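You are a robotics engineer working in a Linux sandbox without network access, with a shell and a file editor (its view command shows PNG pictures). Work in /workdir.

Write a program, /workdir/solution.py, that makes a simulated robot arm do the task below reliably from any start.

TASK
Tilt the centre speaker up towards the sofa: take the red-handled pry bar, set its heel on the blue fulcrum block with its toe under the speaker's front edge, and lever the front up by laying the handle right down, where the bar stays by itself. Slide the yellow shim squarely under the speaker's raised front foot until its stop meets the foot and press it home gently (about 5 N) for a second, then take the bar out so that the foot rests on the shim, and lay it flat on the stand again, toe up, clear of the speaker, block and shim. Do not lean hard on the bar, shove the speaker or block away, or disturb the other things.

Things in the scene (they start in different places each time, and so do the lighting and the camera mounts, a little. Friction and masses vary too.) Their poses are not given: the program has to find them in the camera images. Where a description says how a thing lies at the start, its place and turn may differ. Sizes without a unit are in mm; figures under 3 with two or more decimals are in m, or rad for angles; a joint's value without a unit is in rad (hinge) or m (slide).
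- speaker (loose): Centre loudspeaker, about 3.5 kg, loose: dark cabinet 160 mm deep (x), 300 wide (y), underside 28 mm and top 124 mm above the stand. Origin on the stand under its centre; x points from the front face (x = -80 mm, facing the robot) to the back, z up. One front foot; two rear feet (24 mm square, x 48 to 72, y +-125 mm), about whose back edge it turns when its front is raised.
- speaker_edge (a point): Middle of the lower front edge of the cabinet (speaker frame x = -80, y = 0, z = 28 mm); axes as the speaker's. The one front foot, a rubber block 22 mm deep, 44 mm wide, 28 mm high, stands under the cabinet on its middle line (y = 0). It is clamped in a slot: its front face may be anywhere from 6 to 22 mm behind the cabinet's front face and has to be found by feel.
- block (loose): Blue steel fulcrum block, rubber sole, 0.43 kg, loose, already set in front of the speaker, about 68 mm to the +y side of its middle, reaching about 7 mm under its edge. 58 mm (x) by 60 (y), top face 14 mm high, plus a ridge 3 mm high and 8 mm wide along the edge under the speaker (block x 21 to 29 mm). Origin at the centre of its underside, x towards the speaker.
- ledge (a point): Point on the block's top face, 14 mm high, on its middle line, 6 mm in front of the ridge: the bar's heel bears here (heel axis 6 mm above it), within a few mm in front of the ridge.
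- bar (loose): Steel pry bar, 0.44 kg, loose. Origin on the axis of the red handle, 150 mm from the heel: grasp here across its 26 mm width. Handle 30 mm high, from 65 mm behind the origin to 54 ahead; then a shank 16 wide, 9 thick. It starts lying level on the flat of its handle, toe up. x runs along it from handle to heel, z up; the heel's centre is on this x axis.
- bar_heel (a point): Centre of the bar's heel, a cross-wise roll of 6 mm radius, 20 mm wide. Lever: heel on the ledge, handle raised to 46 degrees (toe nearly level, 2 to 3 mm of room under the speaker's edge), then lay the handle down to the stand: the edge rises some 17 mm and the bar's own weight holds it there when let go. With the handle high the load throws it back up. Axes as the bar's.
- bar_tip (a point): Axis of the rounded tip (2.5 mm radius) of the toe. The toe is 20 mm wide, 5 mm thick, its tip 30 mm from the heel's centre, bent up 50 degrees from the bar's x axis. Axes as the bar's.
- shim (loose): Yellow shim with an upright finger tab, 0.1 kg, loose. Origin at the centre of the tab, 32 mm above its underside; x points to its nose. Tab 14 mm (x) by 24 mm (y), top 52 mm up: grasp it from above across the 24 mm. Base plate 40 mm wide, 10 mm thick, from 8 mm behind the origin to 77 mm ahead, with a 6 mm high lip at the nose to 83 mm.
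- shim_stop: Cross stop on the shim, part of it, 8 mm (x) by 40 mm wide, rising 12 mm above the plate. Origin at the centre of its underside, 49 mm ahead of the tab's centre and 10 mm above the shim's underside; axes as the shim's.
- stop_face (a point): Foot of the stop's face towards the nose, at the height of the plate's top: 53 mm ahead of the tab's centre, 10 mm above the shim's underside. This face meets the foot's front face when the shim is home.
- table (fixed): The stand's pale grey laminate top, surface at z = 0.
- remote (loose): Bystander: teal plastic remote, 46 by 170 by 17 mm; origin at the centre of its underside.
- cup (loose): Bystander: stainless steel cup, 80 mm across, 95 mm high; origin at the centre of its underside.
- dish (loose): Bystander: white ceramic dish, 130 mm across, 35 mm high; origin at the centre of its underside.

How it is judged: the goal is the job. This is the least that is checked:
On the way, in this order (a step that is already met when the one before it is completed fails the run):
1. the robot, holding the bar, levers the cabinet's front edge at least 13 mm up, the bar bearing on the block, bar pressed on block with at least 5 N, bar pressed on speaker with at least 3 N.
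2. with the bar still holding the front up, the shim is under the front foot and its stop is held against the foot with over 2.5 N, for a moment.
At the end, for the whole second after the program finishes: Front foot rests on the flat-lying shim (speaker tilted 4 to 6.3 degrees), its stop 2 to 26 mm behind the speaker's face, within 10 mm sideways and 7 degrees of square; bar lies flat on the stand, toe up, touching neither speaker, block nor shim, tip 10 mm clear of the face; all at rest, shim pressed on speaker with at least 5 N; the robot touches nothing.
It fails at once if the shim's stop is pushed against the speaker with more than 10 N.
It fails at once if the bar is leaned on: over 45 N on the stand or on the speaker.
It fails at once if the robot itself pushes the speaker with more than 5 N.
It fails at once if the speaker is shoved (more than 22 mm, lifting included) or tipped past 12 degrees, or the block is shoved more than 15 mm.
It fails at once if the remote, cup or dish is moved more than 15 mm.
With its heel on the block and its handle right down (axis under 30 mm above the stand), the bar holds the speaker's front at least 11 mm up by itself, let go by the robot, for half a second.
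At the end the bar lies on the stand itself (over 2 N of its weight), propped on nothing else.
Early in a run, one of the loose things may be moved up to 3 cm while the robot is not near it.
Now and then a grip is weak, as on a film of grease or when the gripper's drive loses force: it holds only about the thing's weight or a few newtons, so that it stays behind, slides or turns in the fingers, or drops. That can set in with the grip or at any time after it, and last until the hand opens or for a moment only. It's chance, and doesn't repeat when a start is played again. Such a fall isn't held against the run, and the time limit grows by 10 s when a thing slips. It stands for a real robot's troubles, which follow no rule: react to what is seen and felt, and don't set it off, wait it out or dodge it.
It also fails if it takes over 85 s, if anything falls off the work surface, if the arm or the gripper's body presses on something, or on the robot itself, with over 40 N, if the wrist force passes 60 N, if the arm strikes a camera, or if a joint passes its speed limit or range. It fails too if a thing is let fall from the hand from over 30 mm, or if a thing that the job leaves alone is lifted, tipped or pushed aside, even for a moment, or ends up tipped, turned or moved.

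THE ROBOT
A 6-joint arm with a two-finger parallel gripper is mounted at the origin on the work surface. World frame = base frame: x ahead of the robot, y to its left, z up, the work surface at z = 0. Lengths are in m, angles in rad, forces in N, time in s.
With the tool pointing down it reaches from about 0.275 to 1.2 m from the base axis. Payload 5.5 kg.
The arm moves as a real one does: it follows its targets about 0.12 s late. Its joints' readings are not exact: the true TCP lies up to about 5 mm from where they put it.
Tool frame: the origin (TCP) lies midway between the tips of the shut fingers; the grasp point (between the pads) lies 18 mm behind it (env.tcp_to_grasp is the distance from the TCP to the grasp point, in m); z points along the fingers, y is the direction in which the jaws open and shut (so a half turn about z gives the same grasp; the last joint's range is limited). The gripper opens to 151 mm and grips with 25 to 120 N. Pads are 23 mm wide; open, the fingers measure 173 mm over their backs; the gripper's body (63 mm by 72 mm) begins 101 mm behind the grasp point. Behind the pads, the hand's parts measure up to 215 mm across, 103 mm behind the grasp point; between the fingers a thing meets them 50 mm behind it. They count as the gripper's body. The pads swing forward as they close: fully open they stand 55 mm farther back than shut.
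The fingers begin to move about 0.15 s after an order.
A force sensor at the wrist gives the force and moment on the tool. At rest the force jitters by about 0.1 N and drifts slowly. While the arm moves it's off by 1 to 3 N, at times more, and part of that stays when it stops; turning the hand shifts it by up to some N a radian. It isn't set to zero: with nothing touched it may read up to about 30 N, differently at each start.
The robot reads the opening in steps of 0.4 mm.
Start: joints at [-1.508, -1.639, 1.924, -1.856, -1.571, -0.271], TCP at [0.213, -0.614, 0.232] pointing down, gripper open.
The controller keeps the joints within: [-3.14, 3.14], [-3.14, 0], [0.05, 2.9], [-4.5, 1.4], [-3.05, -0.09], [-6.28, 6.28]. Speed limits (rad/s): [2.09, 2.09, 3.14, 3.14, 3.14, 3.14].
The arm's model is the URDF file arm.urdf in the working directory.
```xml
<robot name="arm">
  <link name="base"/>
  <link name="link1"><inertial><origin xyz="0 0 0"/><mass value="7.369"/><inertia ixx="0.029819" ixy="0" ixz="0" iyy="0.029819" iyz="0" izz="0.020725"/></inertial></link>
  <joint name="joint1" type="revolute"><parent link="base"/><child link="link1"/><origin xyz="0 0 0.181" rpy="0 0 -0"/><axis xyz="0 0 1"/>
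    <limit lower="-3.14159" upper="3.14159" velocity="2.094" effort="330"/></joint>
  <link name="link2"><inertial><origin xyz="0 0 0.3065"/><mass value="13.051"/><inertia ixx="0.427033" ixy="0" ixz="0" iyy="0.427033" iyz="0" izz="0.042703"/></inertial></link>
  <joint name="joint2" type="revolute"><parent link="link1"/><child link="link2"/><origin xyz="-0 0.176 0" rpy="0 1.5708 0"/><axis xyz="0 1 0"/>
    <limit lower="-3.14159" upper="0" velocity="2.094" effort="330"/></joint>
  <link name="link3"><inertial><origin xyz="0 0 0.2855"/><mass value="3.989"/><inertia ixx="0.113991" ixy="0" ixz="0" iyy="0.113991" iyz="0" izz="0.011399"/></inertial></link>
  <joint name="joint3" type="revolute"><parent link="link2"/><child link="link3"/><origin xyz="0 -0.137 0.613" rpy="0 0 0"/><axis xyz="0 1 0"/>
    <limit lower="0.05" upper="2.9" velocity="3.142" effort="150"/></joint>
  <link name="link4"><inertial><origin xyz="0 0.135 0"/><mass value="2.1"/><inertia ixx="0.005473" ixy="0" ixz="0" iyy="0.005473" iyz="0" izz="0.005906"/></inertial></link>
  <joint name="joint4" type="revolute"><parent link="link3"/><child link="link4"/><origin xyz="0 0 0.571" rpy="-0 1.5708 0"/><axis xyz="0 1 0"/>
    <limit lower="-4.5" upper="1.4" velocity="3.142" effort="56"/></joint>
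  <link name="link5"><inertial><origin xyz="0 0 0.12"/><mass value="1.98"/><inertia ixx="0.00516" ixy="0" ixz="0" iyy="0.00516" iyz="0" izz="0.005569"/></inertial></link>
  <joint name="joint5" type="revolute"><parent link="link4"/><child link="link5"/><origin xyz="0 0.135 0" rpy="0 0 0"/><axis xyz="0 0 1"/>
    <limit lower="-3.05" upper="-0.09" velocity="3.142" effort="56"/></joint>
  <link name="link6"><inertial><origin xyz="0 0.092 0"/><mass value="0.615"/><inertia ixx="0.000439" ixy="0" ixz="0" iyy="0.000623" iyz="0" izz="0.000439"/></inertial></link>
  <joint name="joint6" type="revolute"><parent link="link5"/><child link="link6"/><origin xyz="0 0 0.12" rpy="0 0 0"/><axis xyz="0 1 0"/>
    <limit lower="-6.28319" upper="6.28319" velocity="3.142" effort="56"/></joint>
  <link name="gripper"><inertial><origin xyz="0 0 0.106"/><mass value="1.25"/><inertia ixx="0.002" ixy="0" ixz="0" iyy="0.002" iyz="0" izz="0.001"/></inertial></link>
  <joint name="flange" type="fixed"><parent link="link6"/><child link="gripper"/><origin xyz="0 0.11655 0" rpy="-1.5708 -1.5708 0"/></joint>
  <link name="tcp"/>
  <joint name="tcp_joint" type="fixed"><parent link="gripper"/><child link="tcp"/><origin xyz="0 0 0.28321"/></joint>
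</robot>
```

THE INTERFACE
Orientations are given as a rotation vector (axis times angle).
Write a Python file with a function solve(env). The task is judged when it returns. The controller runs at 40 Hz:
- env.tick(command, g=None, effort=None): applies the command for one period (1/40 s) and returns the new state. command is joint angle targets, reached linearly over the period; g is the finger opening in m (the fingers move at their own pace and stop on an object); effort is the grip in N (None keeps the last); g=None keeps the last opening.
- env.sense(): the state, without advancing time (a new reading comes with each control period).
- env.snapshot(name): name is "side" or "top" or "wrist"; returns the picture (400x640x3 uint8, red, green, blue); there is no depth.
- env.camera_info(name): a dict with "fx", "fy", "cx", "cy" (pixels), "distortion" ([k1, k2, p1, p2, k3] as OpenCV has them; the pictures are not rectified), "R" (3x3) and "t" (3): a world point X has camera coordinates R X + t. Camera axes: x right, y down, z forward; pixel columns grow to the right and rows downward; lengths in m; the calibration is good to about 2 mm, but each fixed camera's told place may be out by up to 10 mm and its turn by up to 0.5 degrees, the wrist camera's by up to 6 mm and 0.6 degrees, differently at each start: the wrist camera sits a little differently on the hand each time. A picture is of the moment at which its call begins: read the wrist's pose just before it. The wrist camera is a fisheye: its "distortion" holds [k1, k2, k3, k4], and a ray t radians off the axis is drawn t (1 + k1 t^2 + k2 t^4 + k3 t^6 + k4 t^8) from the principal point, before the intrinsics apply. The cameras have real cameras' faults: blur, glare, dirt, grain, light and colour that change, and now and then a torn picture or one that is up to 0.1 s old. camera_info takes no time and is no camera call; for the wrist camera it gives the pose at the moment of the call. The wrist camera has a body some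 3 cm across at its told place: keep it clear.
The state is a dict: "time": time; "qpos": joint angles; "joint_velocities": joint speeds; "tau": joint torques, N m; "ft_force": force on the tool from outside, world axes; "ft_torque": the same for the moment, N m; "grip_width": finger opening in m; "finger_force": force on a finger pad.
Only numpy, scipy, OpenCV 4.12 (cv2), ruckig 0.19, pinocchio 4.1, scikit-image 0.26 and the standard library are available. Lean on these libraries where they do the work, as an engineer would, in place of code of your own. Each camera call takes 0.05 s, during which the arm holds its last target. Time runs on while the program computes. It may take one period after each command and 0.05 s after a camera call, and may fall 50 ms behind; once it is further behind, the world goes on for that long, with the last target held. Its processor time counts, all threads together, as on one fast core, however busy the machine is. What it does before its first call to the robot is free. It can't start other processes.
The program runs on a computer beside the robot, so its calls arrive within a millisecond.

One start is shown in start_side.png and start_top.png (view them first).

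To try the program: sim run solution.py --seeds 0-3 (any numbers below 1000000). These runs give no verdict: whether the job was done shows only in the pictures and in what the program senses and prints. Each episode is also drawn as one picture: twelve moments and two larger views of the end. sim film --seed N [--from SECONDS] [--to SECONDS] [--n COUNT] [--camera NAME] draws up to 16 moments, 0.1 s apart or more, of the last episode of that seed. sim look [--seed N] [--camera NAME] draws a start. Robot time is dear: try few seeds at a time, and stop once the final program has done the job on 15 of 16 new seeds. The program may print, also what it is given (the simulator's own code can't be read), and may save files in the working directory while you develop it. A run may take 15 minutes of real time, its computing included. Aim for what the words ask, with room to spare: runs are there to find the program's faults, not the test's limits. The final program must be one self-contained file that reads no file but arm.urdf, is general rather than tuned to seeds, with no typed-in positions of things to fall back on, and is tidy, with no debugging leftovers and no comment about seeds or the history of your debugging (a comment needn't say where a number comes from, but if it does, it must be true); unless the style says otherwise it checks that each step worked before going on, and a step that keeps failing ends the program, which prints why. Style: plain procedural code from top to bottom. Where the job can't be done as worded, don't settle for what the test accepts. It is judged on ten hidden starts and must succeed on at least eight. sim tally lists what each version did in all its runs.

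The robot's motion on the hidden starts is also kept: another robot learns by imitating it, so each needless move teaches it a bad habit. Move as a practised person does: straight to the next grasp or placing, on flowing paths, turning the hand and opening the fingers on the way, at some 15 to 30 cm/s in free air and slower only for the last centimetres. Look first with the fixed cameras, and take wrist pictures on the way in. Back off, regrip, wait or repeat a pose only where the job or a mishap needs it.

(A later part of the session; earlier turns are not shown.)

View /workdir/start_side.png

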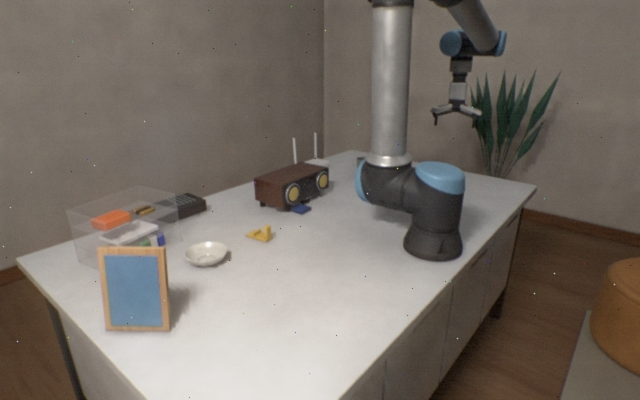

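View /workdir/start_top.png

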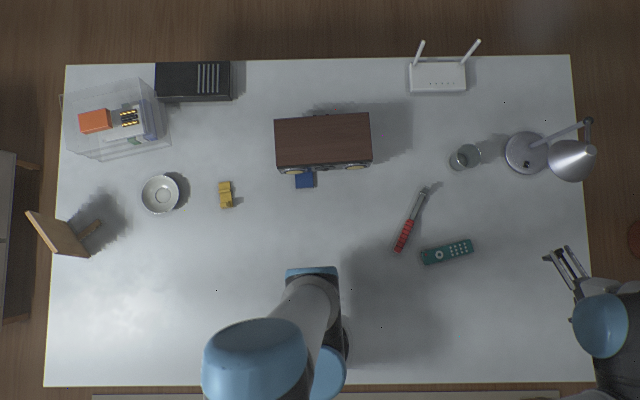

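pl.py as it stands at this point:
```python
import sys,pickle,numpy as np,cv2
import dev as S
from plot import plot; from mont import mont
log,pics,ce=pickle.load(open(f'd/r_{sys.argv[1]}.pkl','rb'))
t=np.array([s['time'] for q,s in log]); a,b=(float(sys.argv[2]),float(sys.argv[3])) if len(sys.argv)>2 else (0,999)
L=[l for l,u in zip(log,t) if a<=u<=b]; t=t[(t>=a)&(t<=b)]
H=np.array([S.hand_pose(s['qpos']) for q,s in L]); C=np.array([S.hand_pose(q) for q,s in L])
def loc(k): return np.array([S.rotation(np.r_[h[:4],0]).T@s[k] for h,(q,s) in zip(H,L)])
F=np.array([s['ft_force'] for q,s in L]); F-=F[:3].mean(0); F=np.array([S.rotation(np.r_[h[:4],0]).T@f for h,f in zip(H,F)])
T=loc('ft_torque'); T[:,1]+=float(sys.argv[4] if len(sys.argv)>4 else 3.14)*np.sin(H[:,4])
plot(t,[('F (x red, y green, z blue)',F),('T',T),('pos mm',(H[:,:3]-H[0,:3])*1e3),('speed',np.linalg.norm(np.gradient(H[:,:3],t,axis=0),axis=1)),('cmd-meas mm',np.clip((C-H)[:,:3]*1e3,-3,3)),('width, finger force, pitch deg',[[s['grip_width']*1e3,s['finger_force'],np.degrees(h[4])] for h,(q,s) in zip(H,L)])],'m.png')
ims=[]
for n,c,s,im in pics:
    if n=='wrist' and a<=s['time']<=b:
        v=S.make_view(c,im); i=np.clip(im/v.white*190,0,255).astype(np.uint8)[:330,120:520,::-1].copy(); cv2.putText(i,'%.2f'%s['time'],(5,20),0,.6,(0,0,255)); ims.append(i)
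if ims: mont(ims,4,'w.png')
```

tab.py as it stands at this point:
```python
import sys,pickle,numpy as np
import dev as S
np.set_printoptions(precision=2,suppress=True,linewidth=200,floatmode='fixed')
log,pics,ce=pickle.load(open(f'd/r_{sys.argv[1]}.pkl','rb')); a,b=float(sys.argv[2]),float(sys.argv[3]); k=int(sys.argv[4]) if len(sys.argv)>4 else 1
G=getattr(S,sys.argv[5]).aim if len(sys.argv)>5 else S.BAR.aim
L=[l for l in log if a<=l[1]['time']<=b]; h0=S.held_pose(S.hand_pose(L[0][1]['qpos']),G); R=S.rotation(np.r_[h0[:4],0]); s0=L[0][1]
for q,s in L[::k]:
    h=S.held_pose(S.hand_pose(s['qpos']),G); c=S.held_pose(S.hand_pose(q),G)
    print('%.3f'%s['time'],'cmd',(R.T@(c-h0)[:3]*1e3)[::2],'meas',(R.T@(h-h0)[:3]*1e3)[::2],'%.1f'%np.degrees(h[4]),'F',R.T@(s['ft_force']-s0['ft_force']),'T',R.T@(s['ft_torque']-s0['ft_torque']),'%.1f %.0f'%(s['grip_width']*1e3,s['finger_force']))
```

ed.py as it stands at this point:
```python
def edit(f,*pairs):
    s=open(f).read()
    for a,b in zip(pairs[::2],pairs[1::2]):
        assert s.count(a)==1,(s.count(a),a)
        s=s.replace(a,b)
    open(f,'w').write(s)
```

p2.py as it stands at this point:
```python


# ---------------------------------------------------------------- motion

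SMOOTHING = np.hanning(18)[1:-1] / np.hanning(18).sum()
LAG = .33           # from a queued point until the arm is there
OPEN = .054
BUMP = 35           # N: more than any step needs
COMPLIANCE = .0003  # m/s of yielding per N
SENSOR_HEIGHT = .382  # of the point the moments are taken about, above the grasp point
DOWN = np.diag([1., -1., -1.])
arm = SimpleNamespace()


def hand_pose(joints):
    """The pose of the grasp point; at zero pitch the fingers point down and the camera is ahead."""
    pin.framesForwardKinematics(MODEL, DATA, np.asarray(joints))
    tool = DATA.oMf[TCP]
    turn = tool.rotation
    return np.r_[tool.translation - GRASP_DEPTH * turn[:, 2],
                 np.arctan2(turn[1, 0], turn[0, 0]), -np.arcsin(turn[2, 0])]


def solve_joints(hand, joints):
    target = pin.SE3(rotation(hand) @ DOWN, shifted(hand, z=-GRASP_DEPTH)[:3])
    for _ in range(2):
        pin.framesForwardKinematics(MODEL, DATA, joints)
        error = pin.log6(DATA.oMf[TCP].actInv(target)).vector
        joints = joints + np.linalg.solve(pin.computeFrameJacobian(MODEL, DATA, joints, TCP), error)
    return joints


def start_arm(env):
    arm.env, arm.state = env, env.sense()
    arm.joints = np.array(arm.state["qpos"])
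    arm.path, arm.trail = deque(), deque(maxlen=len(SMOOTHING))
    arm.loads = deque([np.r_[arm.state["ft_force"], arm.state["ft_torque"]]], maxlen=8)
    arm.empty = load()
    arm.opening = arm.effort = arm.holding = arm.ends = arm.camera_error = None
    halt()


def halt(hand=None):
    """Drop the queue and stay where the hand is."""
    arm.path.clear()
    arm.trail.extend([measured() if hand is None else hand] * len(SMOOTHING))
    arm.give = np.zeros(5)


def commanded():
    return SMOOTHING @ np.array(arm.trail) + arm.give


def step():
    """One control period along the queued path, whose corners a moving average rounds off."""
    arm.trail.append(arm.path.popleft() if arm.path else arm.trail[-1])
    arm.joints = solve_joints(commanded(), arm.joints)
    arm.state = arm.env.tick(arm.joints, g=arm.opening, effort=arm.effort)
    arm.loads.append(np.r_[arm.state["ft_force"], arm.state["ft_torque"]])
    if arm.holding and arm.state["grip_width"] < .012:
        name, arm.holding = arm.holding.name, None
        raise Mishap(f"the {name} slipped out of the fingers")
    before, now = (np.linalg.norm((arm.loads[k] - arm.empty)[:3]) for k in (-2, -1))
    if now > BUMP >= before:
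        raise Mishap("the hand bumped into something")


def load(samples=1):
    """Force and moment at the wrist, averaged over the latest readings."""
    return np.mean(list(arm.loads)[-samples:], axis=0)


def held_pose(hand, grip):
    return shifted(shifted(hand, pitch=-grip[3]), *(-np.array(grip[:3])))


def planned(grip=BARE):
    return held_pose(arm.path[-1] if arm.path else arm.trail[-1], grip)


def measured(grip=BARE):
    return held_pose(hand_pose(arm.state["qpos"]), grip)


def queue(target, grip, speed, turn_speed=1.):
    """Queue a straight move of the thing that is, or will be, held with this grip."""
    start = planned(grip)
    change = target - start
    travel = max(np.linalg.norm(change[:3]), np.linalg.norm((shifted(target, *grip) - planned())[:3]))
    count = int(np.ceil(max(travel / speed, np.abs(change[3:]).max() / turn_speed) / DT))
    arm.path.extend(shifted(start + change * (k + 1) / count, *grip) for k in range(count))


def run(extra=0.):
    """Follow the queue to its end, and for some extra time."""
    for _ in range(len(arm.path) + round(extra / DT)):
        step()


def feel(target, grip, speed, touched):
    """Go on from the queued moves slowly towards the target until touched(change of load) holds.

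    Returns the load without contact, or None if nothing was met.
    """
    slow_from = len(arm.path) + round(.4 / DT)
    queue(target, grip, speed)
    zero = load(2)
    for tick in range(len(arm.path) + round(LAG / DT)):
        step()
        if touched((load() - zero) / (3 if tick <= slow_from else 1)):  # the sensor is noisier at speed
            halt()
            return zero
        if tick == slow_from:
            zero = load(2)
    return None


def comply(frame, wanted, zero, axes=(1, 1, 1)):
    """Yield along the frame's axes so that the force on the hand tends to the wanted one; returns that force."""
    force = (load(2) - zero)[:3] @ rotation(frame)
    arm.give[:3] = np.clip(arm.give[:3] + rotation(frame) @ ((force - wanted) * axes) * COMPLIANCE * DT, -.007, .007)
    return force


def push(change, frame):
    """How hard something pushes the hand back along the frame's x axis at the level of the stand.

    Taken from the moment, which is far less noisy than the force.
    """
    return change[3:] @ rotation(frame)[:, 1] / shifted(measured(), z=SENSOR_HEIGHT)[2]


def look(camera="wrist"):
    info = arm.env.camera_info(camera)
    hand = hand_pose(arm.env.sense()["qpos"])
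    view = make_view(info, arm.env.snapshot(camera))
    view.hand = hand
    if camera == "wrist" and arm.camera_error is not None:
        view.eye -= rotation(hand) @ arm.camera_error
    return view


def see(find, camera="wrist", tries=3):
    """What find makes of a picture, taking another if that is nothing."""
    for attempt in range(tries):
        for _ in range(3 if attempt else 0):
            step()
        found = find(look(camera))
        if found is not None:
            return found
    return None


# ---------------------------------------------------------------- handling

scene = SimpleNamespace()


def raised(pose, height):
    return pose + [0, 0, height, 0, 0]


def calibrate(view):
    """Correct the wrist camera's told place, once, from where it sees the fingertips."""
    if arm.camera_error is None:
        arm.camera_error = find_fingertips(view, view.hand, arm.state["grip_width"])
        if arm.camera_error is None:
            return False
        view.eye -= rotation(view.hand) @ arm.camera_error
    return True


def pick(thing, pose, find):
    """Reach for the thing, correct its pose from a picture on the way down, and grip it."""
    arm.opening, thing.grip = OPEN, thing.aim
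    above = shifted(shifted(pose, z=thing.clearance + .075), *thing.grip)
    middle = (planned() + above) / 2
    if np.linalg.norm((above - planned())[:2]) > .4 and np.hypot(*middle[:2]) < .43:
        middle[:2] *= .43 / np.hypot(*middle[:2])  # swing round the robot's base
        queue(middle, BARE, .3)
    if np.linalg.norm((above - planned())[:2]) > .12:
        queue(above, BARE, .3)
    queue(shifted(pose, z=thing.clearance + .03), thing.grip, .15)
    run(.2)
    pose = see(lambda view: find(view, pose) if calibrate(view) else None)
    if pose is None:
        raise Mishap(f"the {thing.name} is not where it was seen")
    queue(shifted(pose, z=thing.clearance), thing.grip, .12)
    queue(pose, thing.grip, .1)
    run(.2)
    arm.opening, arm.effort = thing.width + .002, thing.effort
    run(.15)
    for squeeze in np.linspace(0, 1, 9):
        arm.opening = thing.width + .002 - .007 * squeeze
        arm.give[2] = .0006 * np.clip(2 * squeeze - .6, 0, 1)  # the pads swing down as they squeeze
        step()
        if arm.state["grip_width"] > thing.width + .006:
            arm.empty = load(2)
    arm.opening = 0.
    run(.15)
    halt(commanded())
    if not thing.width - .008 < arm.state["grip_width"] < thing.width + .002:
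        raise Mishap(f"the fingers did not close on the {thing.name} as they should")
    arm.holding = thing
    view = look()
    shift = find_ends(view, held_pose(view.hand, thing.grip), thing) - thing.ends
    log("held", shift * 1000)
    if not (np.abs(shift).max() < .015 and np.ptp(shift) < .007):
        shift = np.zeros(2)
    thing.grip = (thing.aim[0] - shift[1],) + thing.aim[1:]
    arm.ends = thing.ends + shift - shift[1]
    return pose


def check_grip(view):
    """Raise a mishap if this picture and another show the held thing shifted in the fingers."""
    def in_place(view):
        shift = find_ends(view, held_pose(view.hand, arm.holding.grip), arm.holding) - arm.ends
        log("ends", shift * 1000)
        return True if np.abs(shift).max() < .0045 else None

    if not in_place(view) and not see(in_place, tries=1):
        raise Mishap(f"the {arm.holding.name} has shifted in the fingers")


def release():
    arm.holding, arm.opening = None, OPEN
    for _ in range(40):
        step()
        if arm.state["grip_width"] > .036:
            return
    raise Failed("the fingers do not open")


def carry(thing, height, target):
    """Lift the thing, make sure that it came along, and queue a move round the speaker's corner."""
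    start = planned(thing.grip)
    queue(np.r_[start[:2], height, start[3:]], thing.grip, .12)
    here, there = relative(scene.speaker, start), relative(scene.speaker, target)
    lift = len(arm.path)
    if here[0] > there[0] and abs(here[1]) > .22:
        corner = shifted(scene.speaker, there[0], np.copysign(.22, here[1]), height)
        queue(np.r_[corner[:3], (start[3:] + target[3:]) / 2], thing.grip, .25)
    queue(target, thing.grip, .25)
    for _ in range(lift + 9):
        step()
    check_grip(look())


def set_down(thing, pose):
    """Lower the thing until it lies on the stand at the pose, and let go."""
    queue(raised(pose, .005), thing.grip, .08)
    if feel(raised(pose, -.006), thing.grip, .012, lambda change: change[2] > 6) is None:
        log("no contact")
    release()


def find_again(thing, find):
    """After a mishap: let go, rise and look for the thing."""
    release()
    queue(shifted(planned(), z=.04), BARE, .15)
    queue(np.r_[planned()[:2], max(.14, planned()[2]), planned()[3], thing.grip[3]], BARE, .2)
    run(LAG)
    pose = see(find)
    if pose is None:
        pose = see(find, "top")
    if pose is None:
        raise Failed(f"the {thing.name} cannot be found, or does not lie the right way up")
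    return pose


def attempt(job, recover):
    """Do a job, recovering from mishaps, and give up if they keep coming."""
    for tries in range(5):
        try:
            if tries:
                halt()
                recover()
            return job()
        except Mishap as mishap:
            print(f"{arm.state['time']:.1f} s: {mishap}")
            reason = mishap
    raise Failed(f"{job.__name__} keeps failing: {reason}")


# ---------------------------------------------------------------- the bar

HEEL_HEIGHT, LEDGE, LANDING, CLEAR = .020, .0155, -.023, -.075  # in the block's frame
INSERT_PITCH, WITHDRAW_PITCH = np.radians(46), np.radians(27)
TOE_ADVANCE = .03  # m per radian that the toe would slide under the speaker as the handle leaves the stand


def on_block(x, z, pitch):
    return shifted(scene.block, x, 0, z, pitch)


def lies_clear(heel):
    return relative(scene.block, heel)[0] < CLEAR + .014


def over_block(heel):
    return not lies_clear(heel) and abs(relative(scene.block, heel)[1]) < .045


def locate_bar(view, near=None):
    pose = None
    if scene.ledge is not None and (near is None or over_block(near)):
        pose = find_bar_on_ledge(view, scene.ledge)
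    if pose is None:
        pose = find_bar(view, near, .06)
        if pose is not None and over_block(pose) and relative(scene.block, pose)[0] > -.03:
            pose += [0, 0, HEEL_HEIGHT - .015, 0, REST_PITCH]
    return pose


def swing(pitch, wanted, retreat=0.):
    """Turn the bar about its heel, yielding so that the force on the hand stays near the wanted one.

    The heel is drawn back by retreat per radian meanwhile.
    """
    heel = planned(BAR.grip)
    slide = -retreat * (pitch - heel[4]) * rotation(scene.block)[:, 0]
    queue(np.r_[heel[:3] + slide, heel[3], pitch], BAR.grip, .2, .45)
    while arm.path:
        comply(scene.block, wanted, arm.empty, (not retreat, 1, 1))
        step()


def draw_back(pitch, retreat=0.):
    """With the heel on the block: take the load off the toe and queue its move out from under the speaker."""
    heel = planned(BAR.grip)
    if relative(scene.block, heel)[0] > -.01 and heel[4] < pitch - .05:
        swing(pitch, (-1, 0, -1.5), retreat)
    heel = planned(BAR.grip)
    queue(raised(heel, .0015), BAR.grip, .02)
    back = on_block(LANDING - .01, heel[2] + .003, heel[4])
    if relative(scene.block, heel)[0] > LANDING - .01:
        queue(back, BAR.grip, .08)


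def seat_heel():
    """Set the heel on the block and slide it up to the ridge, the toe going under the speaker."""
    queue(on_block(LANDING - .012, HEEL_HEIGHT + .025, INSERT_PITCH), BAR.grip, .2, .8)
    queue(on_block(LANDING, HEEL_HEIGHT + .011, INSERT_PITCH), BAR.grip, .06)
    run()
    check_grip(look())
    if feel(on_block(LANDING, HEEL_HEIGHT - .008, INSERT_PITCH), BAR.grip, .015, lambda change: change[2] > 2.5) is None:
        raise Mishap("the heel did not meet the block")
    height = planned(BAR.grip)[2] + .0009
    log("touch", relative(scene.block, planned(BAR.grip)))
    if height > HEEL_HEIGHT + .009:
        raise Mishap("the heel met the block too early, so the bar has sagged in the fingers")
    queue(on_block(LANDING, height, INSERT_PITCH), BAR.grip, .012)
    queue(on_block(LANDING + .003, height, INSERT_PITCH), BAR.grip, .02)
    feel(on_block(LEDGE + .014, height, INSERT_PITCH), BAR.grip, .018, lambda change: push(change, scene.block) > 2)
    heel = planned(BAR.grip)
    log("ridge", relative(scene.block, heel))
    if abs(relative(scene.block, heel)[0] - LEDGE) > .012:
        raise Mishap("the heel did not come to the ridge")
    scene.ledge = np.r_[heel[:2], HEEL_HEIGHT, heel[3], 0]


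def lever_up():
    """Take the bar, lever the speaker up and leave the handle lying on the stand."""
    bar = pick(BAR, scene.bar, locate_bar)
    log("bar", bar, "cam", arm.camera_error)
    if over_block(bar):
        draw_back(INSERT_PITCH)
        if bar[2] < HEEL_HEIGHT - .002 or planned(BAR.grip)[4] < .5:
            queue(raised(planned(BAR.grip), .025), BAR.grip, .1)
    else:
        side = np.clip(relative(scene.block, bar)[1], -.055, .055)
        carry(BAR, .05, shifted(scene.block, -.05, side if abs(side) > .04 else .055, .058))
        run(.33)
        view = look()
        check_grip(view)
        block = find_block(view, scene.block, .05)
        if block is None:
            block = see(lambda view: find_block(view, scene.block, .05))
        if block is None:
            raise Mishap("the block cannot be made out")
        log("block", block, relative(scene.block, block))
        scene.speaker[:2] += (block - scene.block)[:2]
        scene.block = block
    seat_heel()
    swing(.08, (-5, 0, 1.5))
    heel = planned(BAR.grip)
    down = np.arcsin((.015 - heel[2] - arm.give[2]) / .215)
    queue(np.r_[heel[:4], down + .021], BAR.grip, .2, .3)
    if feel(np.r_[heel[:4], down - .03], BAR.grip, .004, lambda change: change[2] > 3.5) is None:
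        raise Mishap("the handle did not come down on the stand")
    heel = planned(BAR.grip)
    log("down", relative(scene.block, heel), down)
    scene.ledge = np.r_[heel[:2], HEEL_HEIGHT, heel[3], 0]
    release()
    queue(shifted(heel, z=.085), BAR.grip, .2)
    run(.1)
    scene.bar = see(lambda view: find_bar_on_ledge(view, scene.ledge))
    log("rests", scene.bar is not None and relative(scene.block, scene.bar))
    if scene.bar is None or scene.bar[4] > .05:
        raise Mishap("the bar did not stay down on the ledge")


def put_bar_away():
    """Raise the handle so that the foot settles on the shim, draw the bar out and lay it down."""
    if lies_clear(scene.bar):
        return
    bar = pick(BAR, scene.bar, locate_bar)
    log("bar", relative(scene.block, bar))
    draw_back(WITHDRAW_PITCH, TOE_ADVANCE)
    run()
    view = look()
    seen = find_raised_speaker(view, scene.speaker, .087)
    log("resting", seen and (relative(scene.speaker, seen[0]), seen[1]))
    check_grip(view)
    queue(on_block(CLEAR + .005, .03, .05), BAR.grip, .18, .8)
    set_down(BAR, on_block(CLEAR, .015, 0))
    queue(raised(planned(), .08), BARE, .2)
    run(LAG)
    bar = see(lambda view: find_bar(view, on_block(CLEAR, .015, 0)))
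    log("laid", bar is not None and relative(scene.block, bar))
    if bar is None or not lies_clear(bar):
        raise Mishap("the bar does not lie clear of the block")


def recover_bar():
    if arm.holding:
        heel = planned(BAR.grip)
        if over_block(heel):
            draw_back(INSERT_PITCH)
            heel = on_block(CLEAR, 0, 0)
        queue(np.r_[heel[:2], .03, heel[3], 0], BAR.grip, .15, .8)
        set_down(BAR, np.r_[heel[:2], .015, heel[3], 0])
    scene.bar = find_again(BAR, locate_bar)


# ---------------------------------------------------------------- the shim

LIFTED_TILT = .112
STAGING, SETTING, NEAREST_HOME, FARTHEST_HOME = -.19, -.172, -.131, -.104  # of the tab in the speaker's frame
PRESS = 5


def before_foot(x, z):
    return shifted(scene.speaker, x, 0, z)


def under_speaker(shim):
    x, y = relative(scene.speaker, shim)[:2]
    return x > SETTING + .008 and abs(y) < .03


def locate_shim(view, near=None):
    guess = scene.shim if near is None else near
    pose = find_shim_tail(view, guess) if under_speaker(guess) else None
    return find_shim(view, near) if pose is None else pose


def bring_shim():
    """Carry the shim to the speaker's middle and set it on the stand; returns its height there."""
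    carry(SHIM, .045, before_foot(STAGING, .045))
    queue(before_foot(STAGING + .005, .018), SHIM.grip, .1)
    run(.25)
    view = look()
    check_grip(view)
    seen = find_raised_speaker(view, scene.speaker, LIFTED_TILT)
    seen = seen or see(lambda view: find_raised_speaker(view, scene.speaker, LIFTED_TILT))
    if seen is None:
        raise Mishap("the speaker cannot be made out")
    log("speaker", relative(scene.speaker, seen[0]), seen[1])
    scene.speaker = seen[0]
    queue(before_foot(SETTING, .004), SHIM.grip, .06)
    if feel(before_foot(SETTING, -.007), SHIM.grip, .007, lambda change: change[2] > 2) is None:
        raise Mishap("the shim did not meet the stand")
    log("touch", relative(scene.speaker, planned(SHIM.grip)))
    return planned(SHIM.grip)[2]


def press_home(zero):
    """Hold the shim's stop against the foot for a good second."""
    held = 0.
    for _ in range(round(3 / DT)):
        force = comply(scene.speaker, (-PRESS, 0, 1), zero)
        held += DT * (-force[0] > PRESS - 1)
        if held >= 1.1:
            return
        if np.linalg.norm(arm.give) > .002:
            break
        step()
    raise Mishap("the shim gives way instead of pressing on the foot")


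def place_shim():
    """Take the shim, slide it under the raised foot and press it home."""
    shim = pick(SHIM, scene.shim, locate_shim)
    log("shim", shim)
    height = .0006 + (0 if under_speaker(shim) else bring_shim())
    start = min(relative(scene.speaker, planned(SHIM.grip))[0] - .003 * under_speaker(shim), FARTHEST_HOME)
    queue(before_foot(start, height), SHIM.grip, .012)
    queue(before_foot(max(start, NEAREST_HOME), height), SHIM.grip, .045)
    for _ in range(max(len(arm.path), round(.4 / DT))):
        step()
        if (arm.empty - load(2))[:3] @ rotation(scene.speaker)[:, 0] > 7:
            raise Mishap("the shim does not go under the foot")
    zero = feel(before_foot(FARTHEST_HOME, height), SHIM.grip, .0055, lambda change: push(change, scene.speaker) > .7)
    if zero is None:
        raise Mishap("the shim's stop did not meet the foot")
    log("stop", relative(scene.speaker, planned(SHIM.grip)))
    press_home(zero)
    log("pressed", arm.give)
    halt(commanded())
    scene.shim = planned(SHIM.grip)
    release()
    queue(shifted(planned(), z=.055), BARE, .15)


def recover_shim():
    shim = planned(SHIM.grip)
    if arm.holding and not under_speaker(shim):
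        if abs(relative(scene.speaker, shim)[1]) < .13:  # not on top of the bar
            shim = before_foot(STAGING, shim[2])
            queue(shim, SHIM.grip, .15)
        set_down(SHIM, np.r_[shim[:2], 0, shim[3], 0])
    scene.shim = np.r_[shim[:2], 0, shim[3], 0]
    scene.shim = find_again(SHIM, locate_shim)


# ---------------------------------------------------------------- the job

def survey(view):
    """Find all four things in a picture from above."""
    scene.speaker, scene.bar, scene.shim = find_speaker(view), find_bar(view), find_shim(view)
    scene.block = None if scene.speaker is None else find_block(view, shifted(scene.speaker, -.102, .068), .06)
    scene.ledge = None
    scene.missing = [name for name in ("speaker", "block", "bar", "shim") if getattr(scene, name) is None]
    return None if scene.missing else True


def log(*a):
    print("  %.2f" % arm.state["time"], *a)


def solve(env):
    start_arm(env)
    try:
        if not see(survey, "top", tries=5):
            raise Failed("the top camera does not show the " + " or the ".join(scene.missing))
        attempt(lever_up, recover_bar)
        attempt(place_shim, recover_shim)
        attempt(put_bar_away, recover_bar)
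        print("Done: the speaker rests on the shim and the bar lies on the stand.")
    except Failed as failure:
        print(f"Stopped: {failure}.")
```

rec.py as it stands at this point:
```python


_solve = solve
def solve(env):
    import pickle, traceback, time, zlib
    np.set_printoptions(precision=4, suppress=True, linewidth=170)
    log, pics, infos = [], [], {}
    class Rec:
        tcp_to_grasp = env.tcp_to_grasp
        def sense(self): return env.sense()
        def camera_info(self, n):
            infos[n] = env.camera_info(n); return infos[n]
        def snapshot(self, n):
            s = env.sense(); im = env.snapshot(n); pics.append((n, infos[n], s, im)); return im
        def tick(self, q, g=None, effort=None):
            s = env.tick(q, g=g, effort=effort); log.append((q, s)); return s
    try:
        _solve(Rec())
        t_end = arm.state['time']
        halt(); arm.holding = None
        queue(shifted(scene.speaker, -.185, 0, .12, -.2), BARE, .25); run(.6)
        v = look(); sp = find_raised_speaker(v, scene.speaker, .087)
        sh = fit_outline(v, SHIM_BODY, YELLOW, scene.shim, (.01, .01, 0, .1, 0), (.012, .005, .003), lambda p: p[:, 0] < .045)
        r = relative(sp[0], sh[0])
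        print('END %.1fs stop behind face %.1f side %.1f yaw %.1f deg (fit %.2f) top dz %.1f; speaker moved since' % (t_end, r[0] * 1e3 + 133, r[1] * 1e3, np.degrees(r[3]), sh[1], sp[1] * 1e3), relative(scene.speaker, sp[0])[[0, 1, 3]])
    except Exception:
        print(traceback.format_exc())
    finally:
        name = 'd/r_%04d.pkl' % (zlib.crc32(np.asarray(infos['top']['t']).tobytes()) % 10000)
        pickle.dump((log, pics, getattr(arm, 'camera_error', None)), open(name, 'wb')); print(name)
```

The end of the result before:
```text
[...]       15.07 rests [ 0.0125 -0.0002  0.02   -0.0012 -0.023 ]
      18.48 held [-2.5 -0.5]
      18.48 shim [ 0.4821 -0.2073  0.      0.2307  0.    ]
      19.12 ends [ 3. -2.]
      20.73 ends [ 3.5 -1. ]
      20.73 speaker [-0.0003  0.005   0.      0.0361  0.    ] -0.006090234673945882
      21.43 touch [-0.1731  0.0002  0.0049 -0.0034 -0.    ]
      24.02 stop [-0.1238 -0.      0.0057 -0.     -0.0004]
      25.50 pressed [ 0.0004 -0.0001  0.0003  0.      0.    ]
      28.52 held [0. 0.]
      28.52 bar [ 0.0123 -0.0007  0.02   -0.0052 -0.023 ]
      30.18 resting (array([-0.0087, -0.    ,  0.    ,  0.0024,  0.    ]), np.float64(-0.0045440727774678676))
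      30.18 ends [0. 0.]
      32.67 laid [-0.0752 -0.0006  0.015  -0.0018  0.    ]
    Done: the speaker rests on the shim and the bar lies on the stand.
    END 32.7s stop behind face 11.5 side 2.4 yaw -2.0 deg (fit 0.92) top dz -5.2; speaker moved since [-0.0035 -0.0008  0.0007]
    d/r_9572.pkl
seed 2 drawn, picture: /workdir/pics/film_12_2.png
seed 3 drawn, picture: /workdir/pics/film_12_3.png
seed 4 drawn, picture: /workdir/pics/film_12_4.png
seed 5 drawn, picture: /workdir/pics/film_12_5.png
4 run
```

```bash
cd /workdir; python3 pl.py 9572 0 33 3.29; python3 tab.py 9572 18.3 19.2 2 SHIM
```

View /workdir/m.png

```text
18.300 cmd [0.05 0.47] meas [0.00 0.00] 0.0 F [0.00 0.00 0.00] T [0.00 0.00 0.00] 25.5 0
18.350 cmd [0.05 0.47] meas [0.04 0.25] 0.0 F [0.38 0.22 0.14] T [ 0.02 -0.00  0.01] 23.6 8
18.400 cmd [0.05 0.47] meas [0.10 0.45] -0.0 F [ 0.49 -0.28  0.26] T [-0.05 -0.04  0.00] 22.8 36
18.450 cmd [0.05 0.47] meas [0.11 0.52] -0.0 F [ 0.38 -0.27  0.42] T [-0.06 -0.06 -0.02] 22.4 50
18.550 cmd [0.05 0.48] meas [0.08 0.52] -0.0 F [ 0.56 -0.16  0.38] T [-0.10 -0.09 -0.03] 22.4 50
18.600 cmd [0.05 0.69] meas [0.09 0.54] -0.0 F [ 0.61 -0.23  0.25] T [-0.08 -0.07 -0.03] 22.4 50
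18.650 cmd [0.05 1.53] meas [0.06 0.59] -0.0 F [ 0.07  0.09 -0.71] T [0.05 0.09 0.03] 22.8 29
18.700 cmd [0.05 3.48] meas [-0.04  0.78] 0.0 F [ 0.63  0.25 -1.28] T [-0.01  0.04  0.00] 23.2 24
18.750 cmd [0.05 6.79] meas [-0.08  1.63] 0.0 F [ 0.68 -0.41 -1.65] T [-0.02  0.05  0.00] 23.2 23
18.800 cmd [ 0.05 11.36] meas [-0.11  3.44] 0.0 F [ 0.81  0.07 -1.64] T [-0.04  0.06  0.00] 23.2 23
18.850 cmd [ 0.05 16.81] meas [-0.16  6.40] 0.0 F [ 0.67  0.29 -1.83] T [-0.02  0.05 -0.00] 23.2 22
18.900 cmd [ 0.05 22.67] meas [-0.14 10.50] 0.0 F [-0.37  0.46 -1.90] T [-0.00  0.11  0.00] 22.0 53
18.950 cmd [ 0.09 28.52] meas [-0.10 15.48] 0.0 F [ 1.22  0.67 -2.09] T [ 0.00  0.09 -0.00] 22.0 53
19.000 cmd [ 0.40 33.97] meas [-0.06 21.01] 0.0 F [ 0.65  0.74 -2.17] T [-0.04  0.09 -0.00] 22.0 53
19.050 cmd [ 1.29 38.55] meas [ 0.11 26.66] 0.0 F [-0.15 -0.22 -1.23] T [-0.12  0.12 -0.02] 22.0 53
19.100 cmd [ 3.02 41.85] meas [ 0.56 32.05] 0.0 F [ 0.00 -1.51 -1.35] T [-0.24  0.12 -0.05] 22.0 53
19.200 cmd [ 5.65 43.80] meas [ 2.84 40.05] -0.0 F [1.61 1.24 0.19] T [ 0.22 -0.06  0.05] 22.0 53
```

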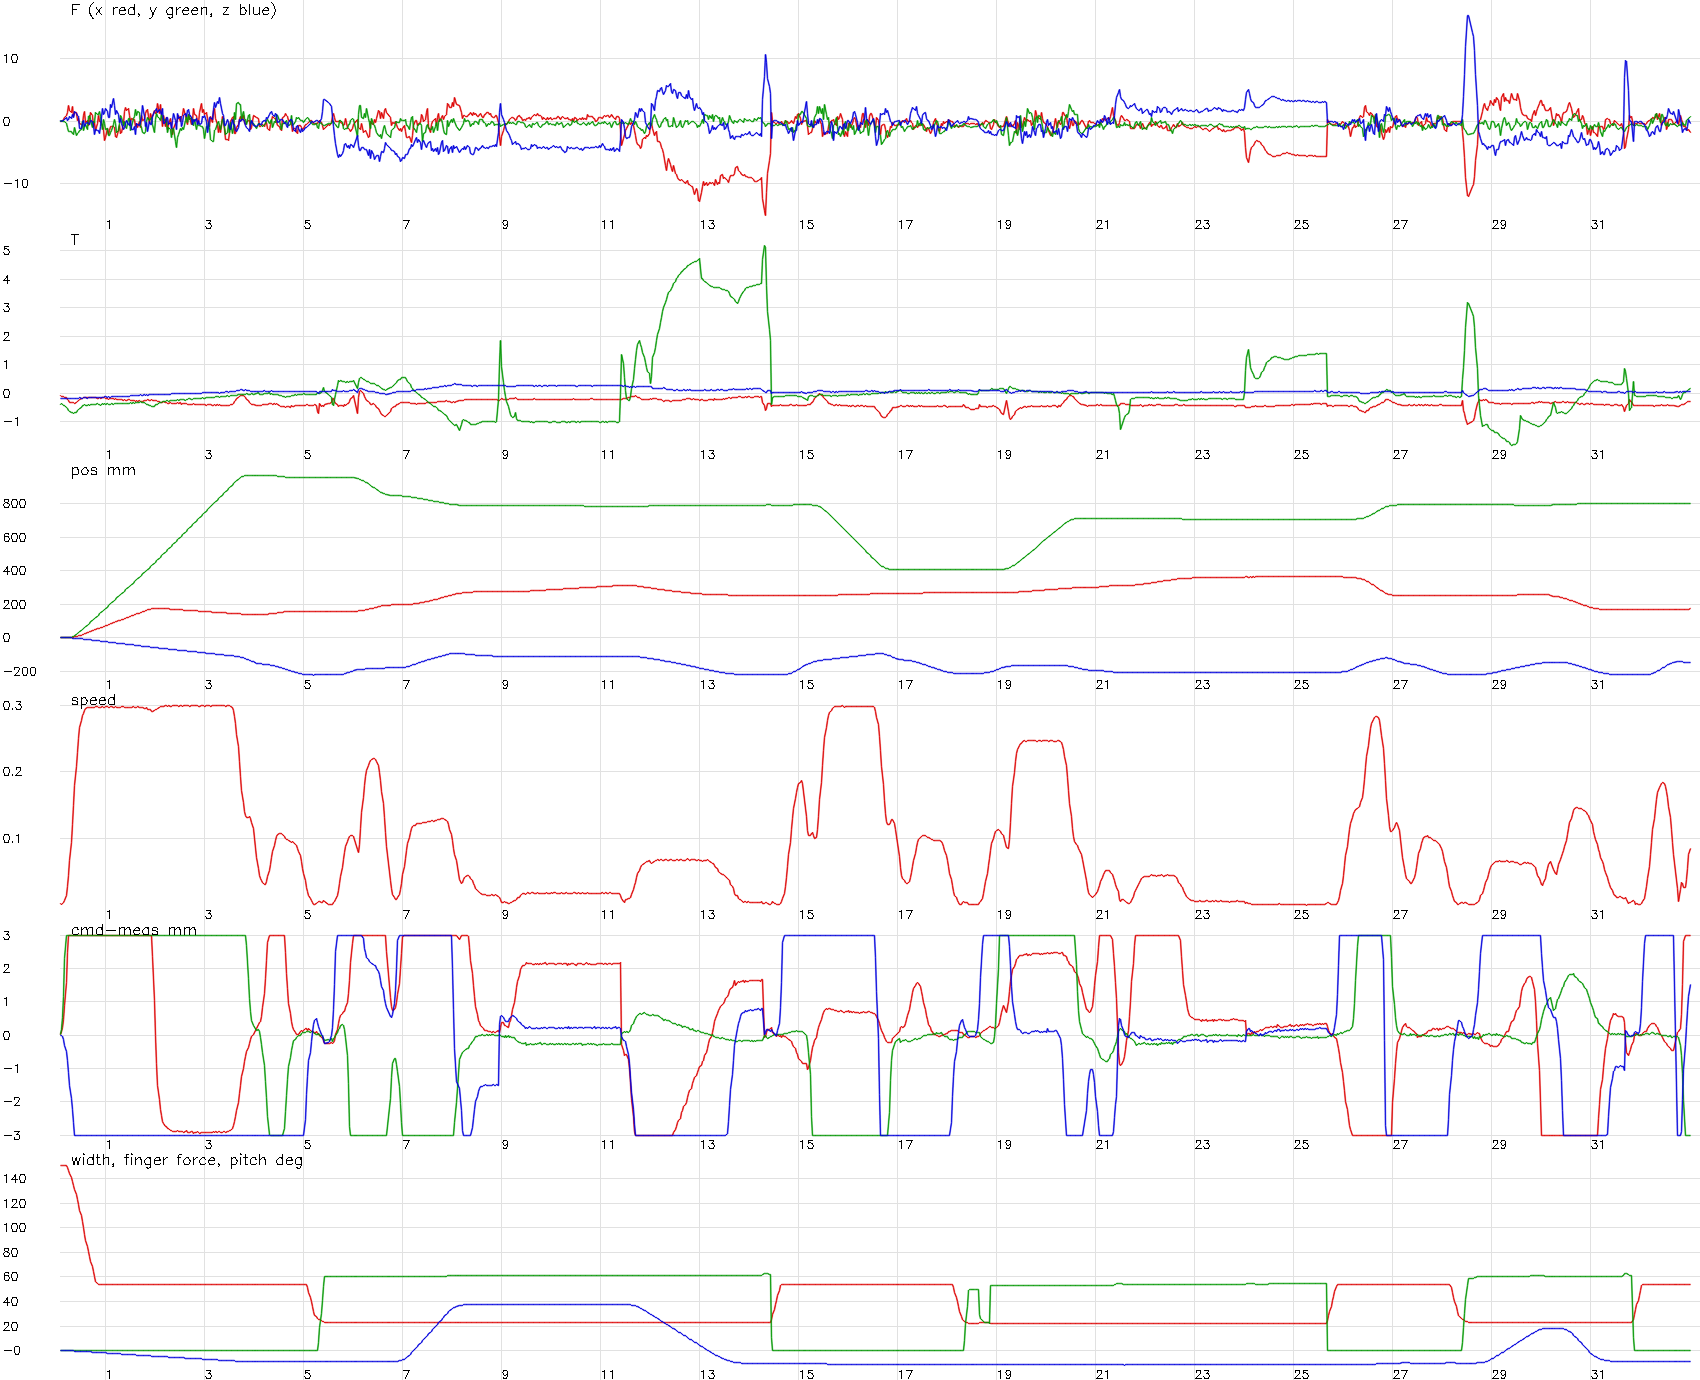

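```bash
cd /workdir; python3 - <<'E'
from ed import edit
edit('p2.py',
'''def commanded():''','''def brake():
    """Drop the queue and let the hand run out smoothly, keeping what it has yielded."""
    arm.path.clear()
    arm.trail.extend([hand + arm.give for hand in arm.trail])
    arm.give = np.zeros(5)


def commanded():''',
'''def halt(hand=None):''','def halt():',"[measured() if hand is None else hand] *","[measured()] *",
"    run(.15)\n    halt(commanded())\n","    run(.15)\n    brake()\n",
"    halt(commanded())\n    scene.shim","    brake()\n    scene.shim",
"                halt()\n                recover()","                brake()\n                recover()",
"    if now > BUMP >= before:\n","    if now > BUMP >= before:\n        halt()\n",
"[:, 0] > 7:\n","[:, 0] > 7:\n            halt()\n",
"        raise Mishap(f\"the {name} slipped out of the fingers\")\n","        raise Mishap(f\"the {name} slipped out of the fingers\")\n    if arm.holding and arm.state[\"finger_force\"] < .6 * arm.effort:\n        arm.slackened = True\n",
"    arm.holding = thing\n","    arm.holding, arm.slackened = thing, False\n",
"< thing.width + .002:\n        raise","< thing.width:\n        raise",
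'''    """Raise a mishap if this picture and another show the held thing shifted in the fingers."""
''','''    """Raise a mishap if the grip has slackened, or this picture and another show the held thing shifted."""
''',
"np.abs(shift).max() < .0045 else None\n\n","(np.abs(shift) < (.006, .0045)).all() else None\n\n    if arm.slackened:\n        raise Mishap(f\"the grip on the {arm.holding.name} slackened\")\n",
'''    queue(raised(pose, .005), thing.grip, .08)
    if feel(raised(pose, -.006), thing.grip, .012, lambda change: change[2] > 6) is None:
        log("no contact")
    release()
''','''    feel(raised(pose, -.005), thing.grip, .018, lambda change: change[2] > 5)
    log("set down at", planned(thing.grip)[2] - pose[2])
    if planned(thing.grip)[2] > pose[2] + .006:  # it sags, so ease the grip and let it turn level
        arm.opening = thing.width - .0005
        run(.25)
        feel(raised(pose, -.002), thing.grip, .02, lambda change: change[2] > 6)
        log("set down at", planned(thing.grip)[2] - pose[2])
    release()
''',
"(not retreat, 1, 1))\n        step()\n","(not retreat, 1, 1))\n        step()\n    brake()\n",
'''    queue(on_block(LANDING + .003, height, INSERT_PITCH), BAR.grip, .02)''','''    queue(on_block(LEDGE - .016, height, INSERT_PITCH), BAR.grip, .035)''',
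'''    down = np.arcsin((.015 - heel[2] - arm.give[2]) / .215)
    queue(np.r_[heel[:4], down + .021], BAR.grip, .2, .3)
    if feel(np.r_[heel[:4], down - .03], BAR.grip, .004,''','''    down = np.arcsin((.0175 - heel[2]) / .15)  # brings the middle of the handle to its resting height
    queue(np.r_[heel[:4], down + .018], BAR.grip, .2, .3)
    if feel(np.r_[heel[:4], down - .04], BAR.grip, .0045,''',
'''    log("down", relative(scene.block, heel), down)
    scene.ledge = np.r_[heel[:2], HEEL_HEIGHT, heel[3], 0]
''','''    log("down", relative(scene.block, heel), down)
''',
"    queue(on_block(CLEAR + .005, .03, .05), BAR.grip, .18, .8)\n","    queue(on_block(CLEAR, .028, 0), BAR.grip, .18, .8)\n",
"queue(np.r_[heel[:2], .03, heel[3], 0], BAR.grip, .15, .8)","queue(np.r_[heel[:2], .036, heel[3], 0], BAR.grip, .1, .6)",
"LIFTED_TILT = .112","LIFTED_TILT, SHIMMED_TILT = .125, .087","-.172, -.131, -.104","-.172, -.132, -.104","scene.speaker, .087)","scene.speaker, SHIMMED_TILT)",
'''    queue(before_foot(SETTING, .004), SHIM.grip, .06)
    if feel(before_foot(SETTING, -.007), SHIM.grip, .007, lambda change: change[2] > 2) is None:
        raise Mishap("the shim did not meet the stand")
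    log("touch", relative(scene.speaker, planned(SHIM.grip)))
    return planned(SHIM.grip)[2]
''','''    queue(before_foot(SETTING, .007), SHIM.grip, .05)
    feel(before_foot(SETTING, -.006), SHIM.grip, .009, lambda change: change[2] > 2)
    log("touch", relative(scene.speaker, planned(SHIM.grip)))
    height = planned(SHIM.grip)[2]
    if abs(height) > .003:
        raise Mishap("the shim does not sit flat on the stand")
    return height
''',
"SHIM.grip, .0055,","SHIM.grip, .005,",
'''            shim = before_foot(STAGING, shim[2])
            queue(shim, SHIM.grip, .15)
''','''            shim = before_foot(min(relative(scene.speaker, shim)[0], SETTING), shim[2])
            queue(shim, SHIM.grip, .15)
        queue(np.r_[shim[:2], min(shim[2], .022), shim[3:]], SHIM.grip, .08)
''',
"    height = .0006 + (0 if under_speaker(shim) else bring_shim())\n    start = min(relative(scene.speaker, planned(SHIM.grip))[0] - .003 * under_speaker(shim), FARTHEST_HOME)\n    queue(before_foot(start, height), SHIM.grip, .012)\n",
"    height = .0006 + (planned(SHIM.grip)[2] if lined_up(shim) else bring_shim())\n    start = min(relative(scene.speaker, planned(SHIM.grip))[0] - .003 * lined_up(shim), FARTHEST_HOME)\n    queue(before_foot(start, height), SHIM.grip, .012, .2)\n",
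'''def locate_shim(''','''def lined_up(shim):
    """Whether the shim can be slid on from where it lies."""
    x, y, _, yaw, _ = relative(scene.speaker, shim)
    return under_speaker(shim) or (x > STAGING - .005 and abs(y) < .006 and abs(yaw) < .1 and scene.measured)


def locate_shim(''',
"    scene.speaker = seen[0]\n","    scene.speaker, scene.measured = seen[0], True\n",
"    scene.ledge = None\n","    scene.ledge, scene.measured = None, False\n",
)
edit('rec.py',"            s = env.tick(q, g=g, effort=effort); log","""            now = arm.state['time']
            if arm.holding and not inj['held']: inj['n'] += 1; inj['t'] = now
            inj['held'] = bool(arm.holding)
            for n, delay, dur, w in INJECT:
                if arm.holding and n == inj['n'] and delay < now - inj['t'] < delay + dur: g = arm.holding.width + w
            s = env.tick(q, g=g, effort=effort); log""","    class Rec:","    inj = dict(n=0, t=0, held=False)\n    class Rec:")
E
cat > go.sh <<'E'
(cat p1.py p2.py; echo "INJECT=${2:-[]}"; cat rec.py) > dev.py; sim run dev.py --seeds $1 | grep -v drawn
E
bash go.sh 6 "[(1,.8,.5,.008),(3,.9,.5,.008),(5,1.8,.5,.008)]"; bash go.sh 7 "[(1,2.2,.5,.008),(3,4.5,.5,.008),(5,.5,.5,.008)]"
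```

```text
seed 6: ran (11.55 s)
  peaks (forces smoothed over 0.04 s; joint_speed as a share of its limit): {'wrist_N': 7.05, 'joint_speed': 0.42}
  printed:
      5.45 held [-3.5  1. ]
      5.45 bar [0.5098 0.392  0.015  0.3419 0.    ] cam [-0.0021 -0.0017  0.    ]
      6.03 ends [0. 0.]
    7.1 s: the bar slipped out of the fingers
    Stopped: the bar cannot be found, or does not lie the right way up.
    END 8.8s stop behind face -40.2 side -333.8 yaw -5.8 deg (fit 0.99) top dz -7.0; speaker moved since [-0.0033  0.005   0.0031]
    d/r_2373.pkl
1 run
seed 7: stopped at 35.52 s: the arm or the gripper's body pressed on something with over 40 N (gripper body on bar_c0) (35.52 s)
  peaks (forces smoothed over 0.04 s; joint_speed as a share of its limit): {'wrist_N': 50.69, 'joint_speed': 0.36}
  printed:
      3.73 held [-1.5  2. ]
      3.73 bar [ 0.6508 -0.2312  0.015  -0.2498  0.    ] cam [-0.0016  0.0006  0.    ]
      4.30 ends [0. 0.]
      6.05 ends [0.5 0. ]
      6.05 block [ 0.636   0.1814  0.     -0.0596  0.    ] [0.0043 0.012  0.     0.0321 0.    ]
    6.8 s: the bar slipped out of the fingers
      10.80 held [-1.  2.]
      10.80 bar [ 0.5637  0.0818  0.015  -0.2656  0.    ] cam [-0.0016  0.0006  0.    ]
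      11.38 ends [0. 0.]
      11.75 ends [0. 0.]
      11.75 block [ 0.637   0.1866  0.     -0.023   0.    ] [0.0006 0.0053 0.     0.0366 0.    ]
      13.15 ends [-1.5  0. ]
      14.05 touch [-0.0233 -0.      0.0226 -0.0001  0.8034]
      15.82 ridge [ 0.0122 -0.      0.0233 -0.      0.8033]
    17.9 s: the hand bumped into something
      23.05 set down at 0.0008559424957977832
      26.30 held [-1.  1.]
      26.30 bar [ 0.5602  0.1906  0.015  -0.0153  0.    ] cam [-0.0016  0.0006  0.    ]
      26.88 ends [-0.5  0.5]
      27.27 ends [-0.5  0.5]
      27.27 block [ 0.638   0.1774  0.     -0.0539  0.    ] [ 0.0012 -0.0092  0.     -0.0309  0.    ]
      28.68 ends [-2.  1.]
      29.55 touch [-0.0232 -0.      0.023  -0.      0.8031]
    31.6 s: the bar slipped out of the fingers
    35.5 s: the hand bumped into something
    d/r_0374.pkl
1 run
```

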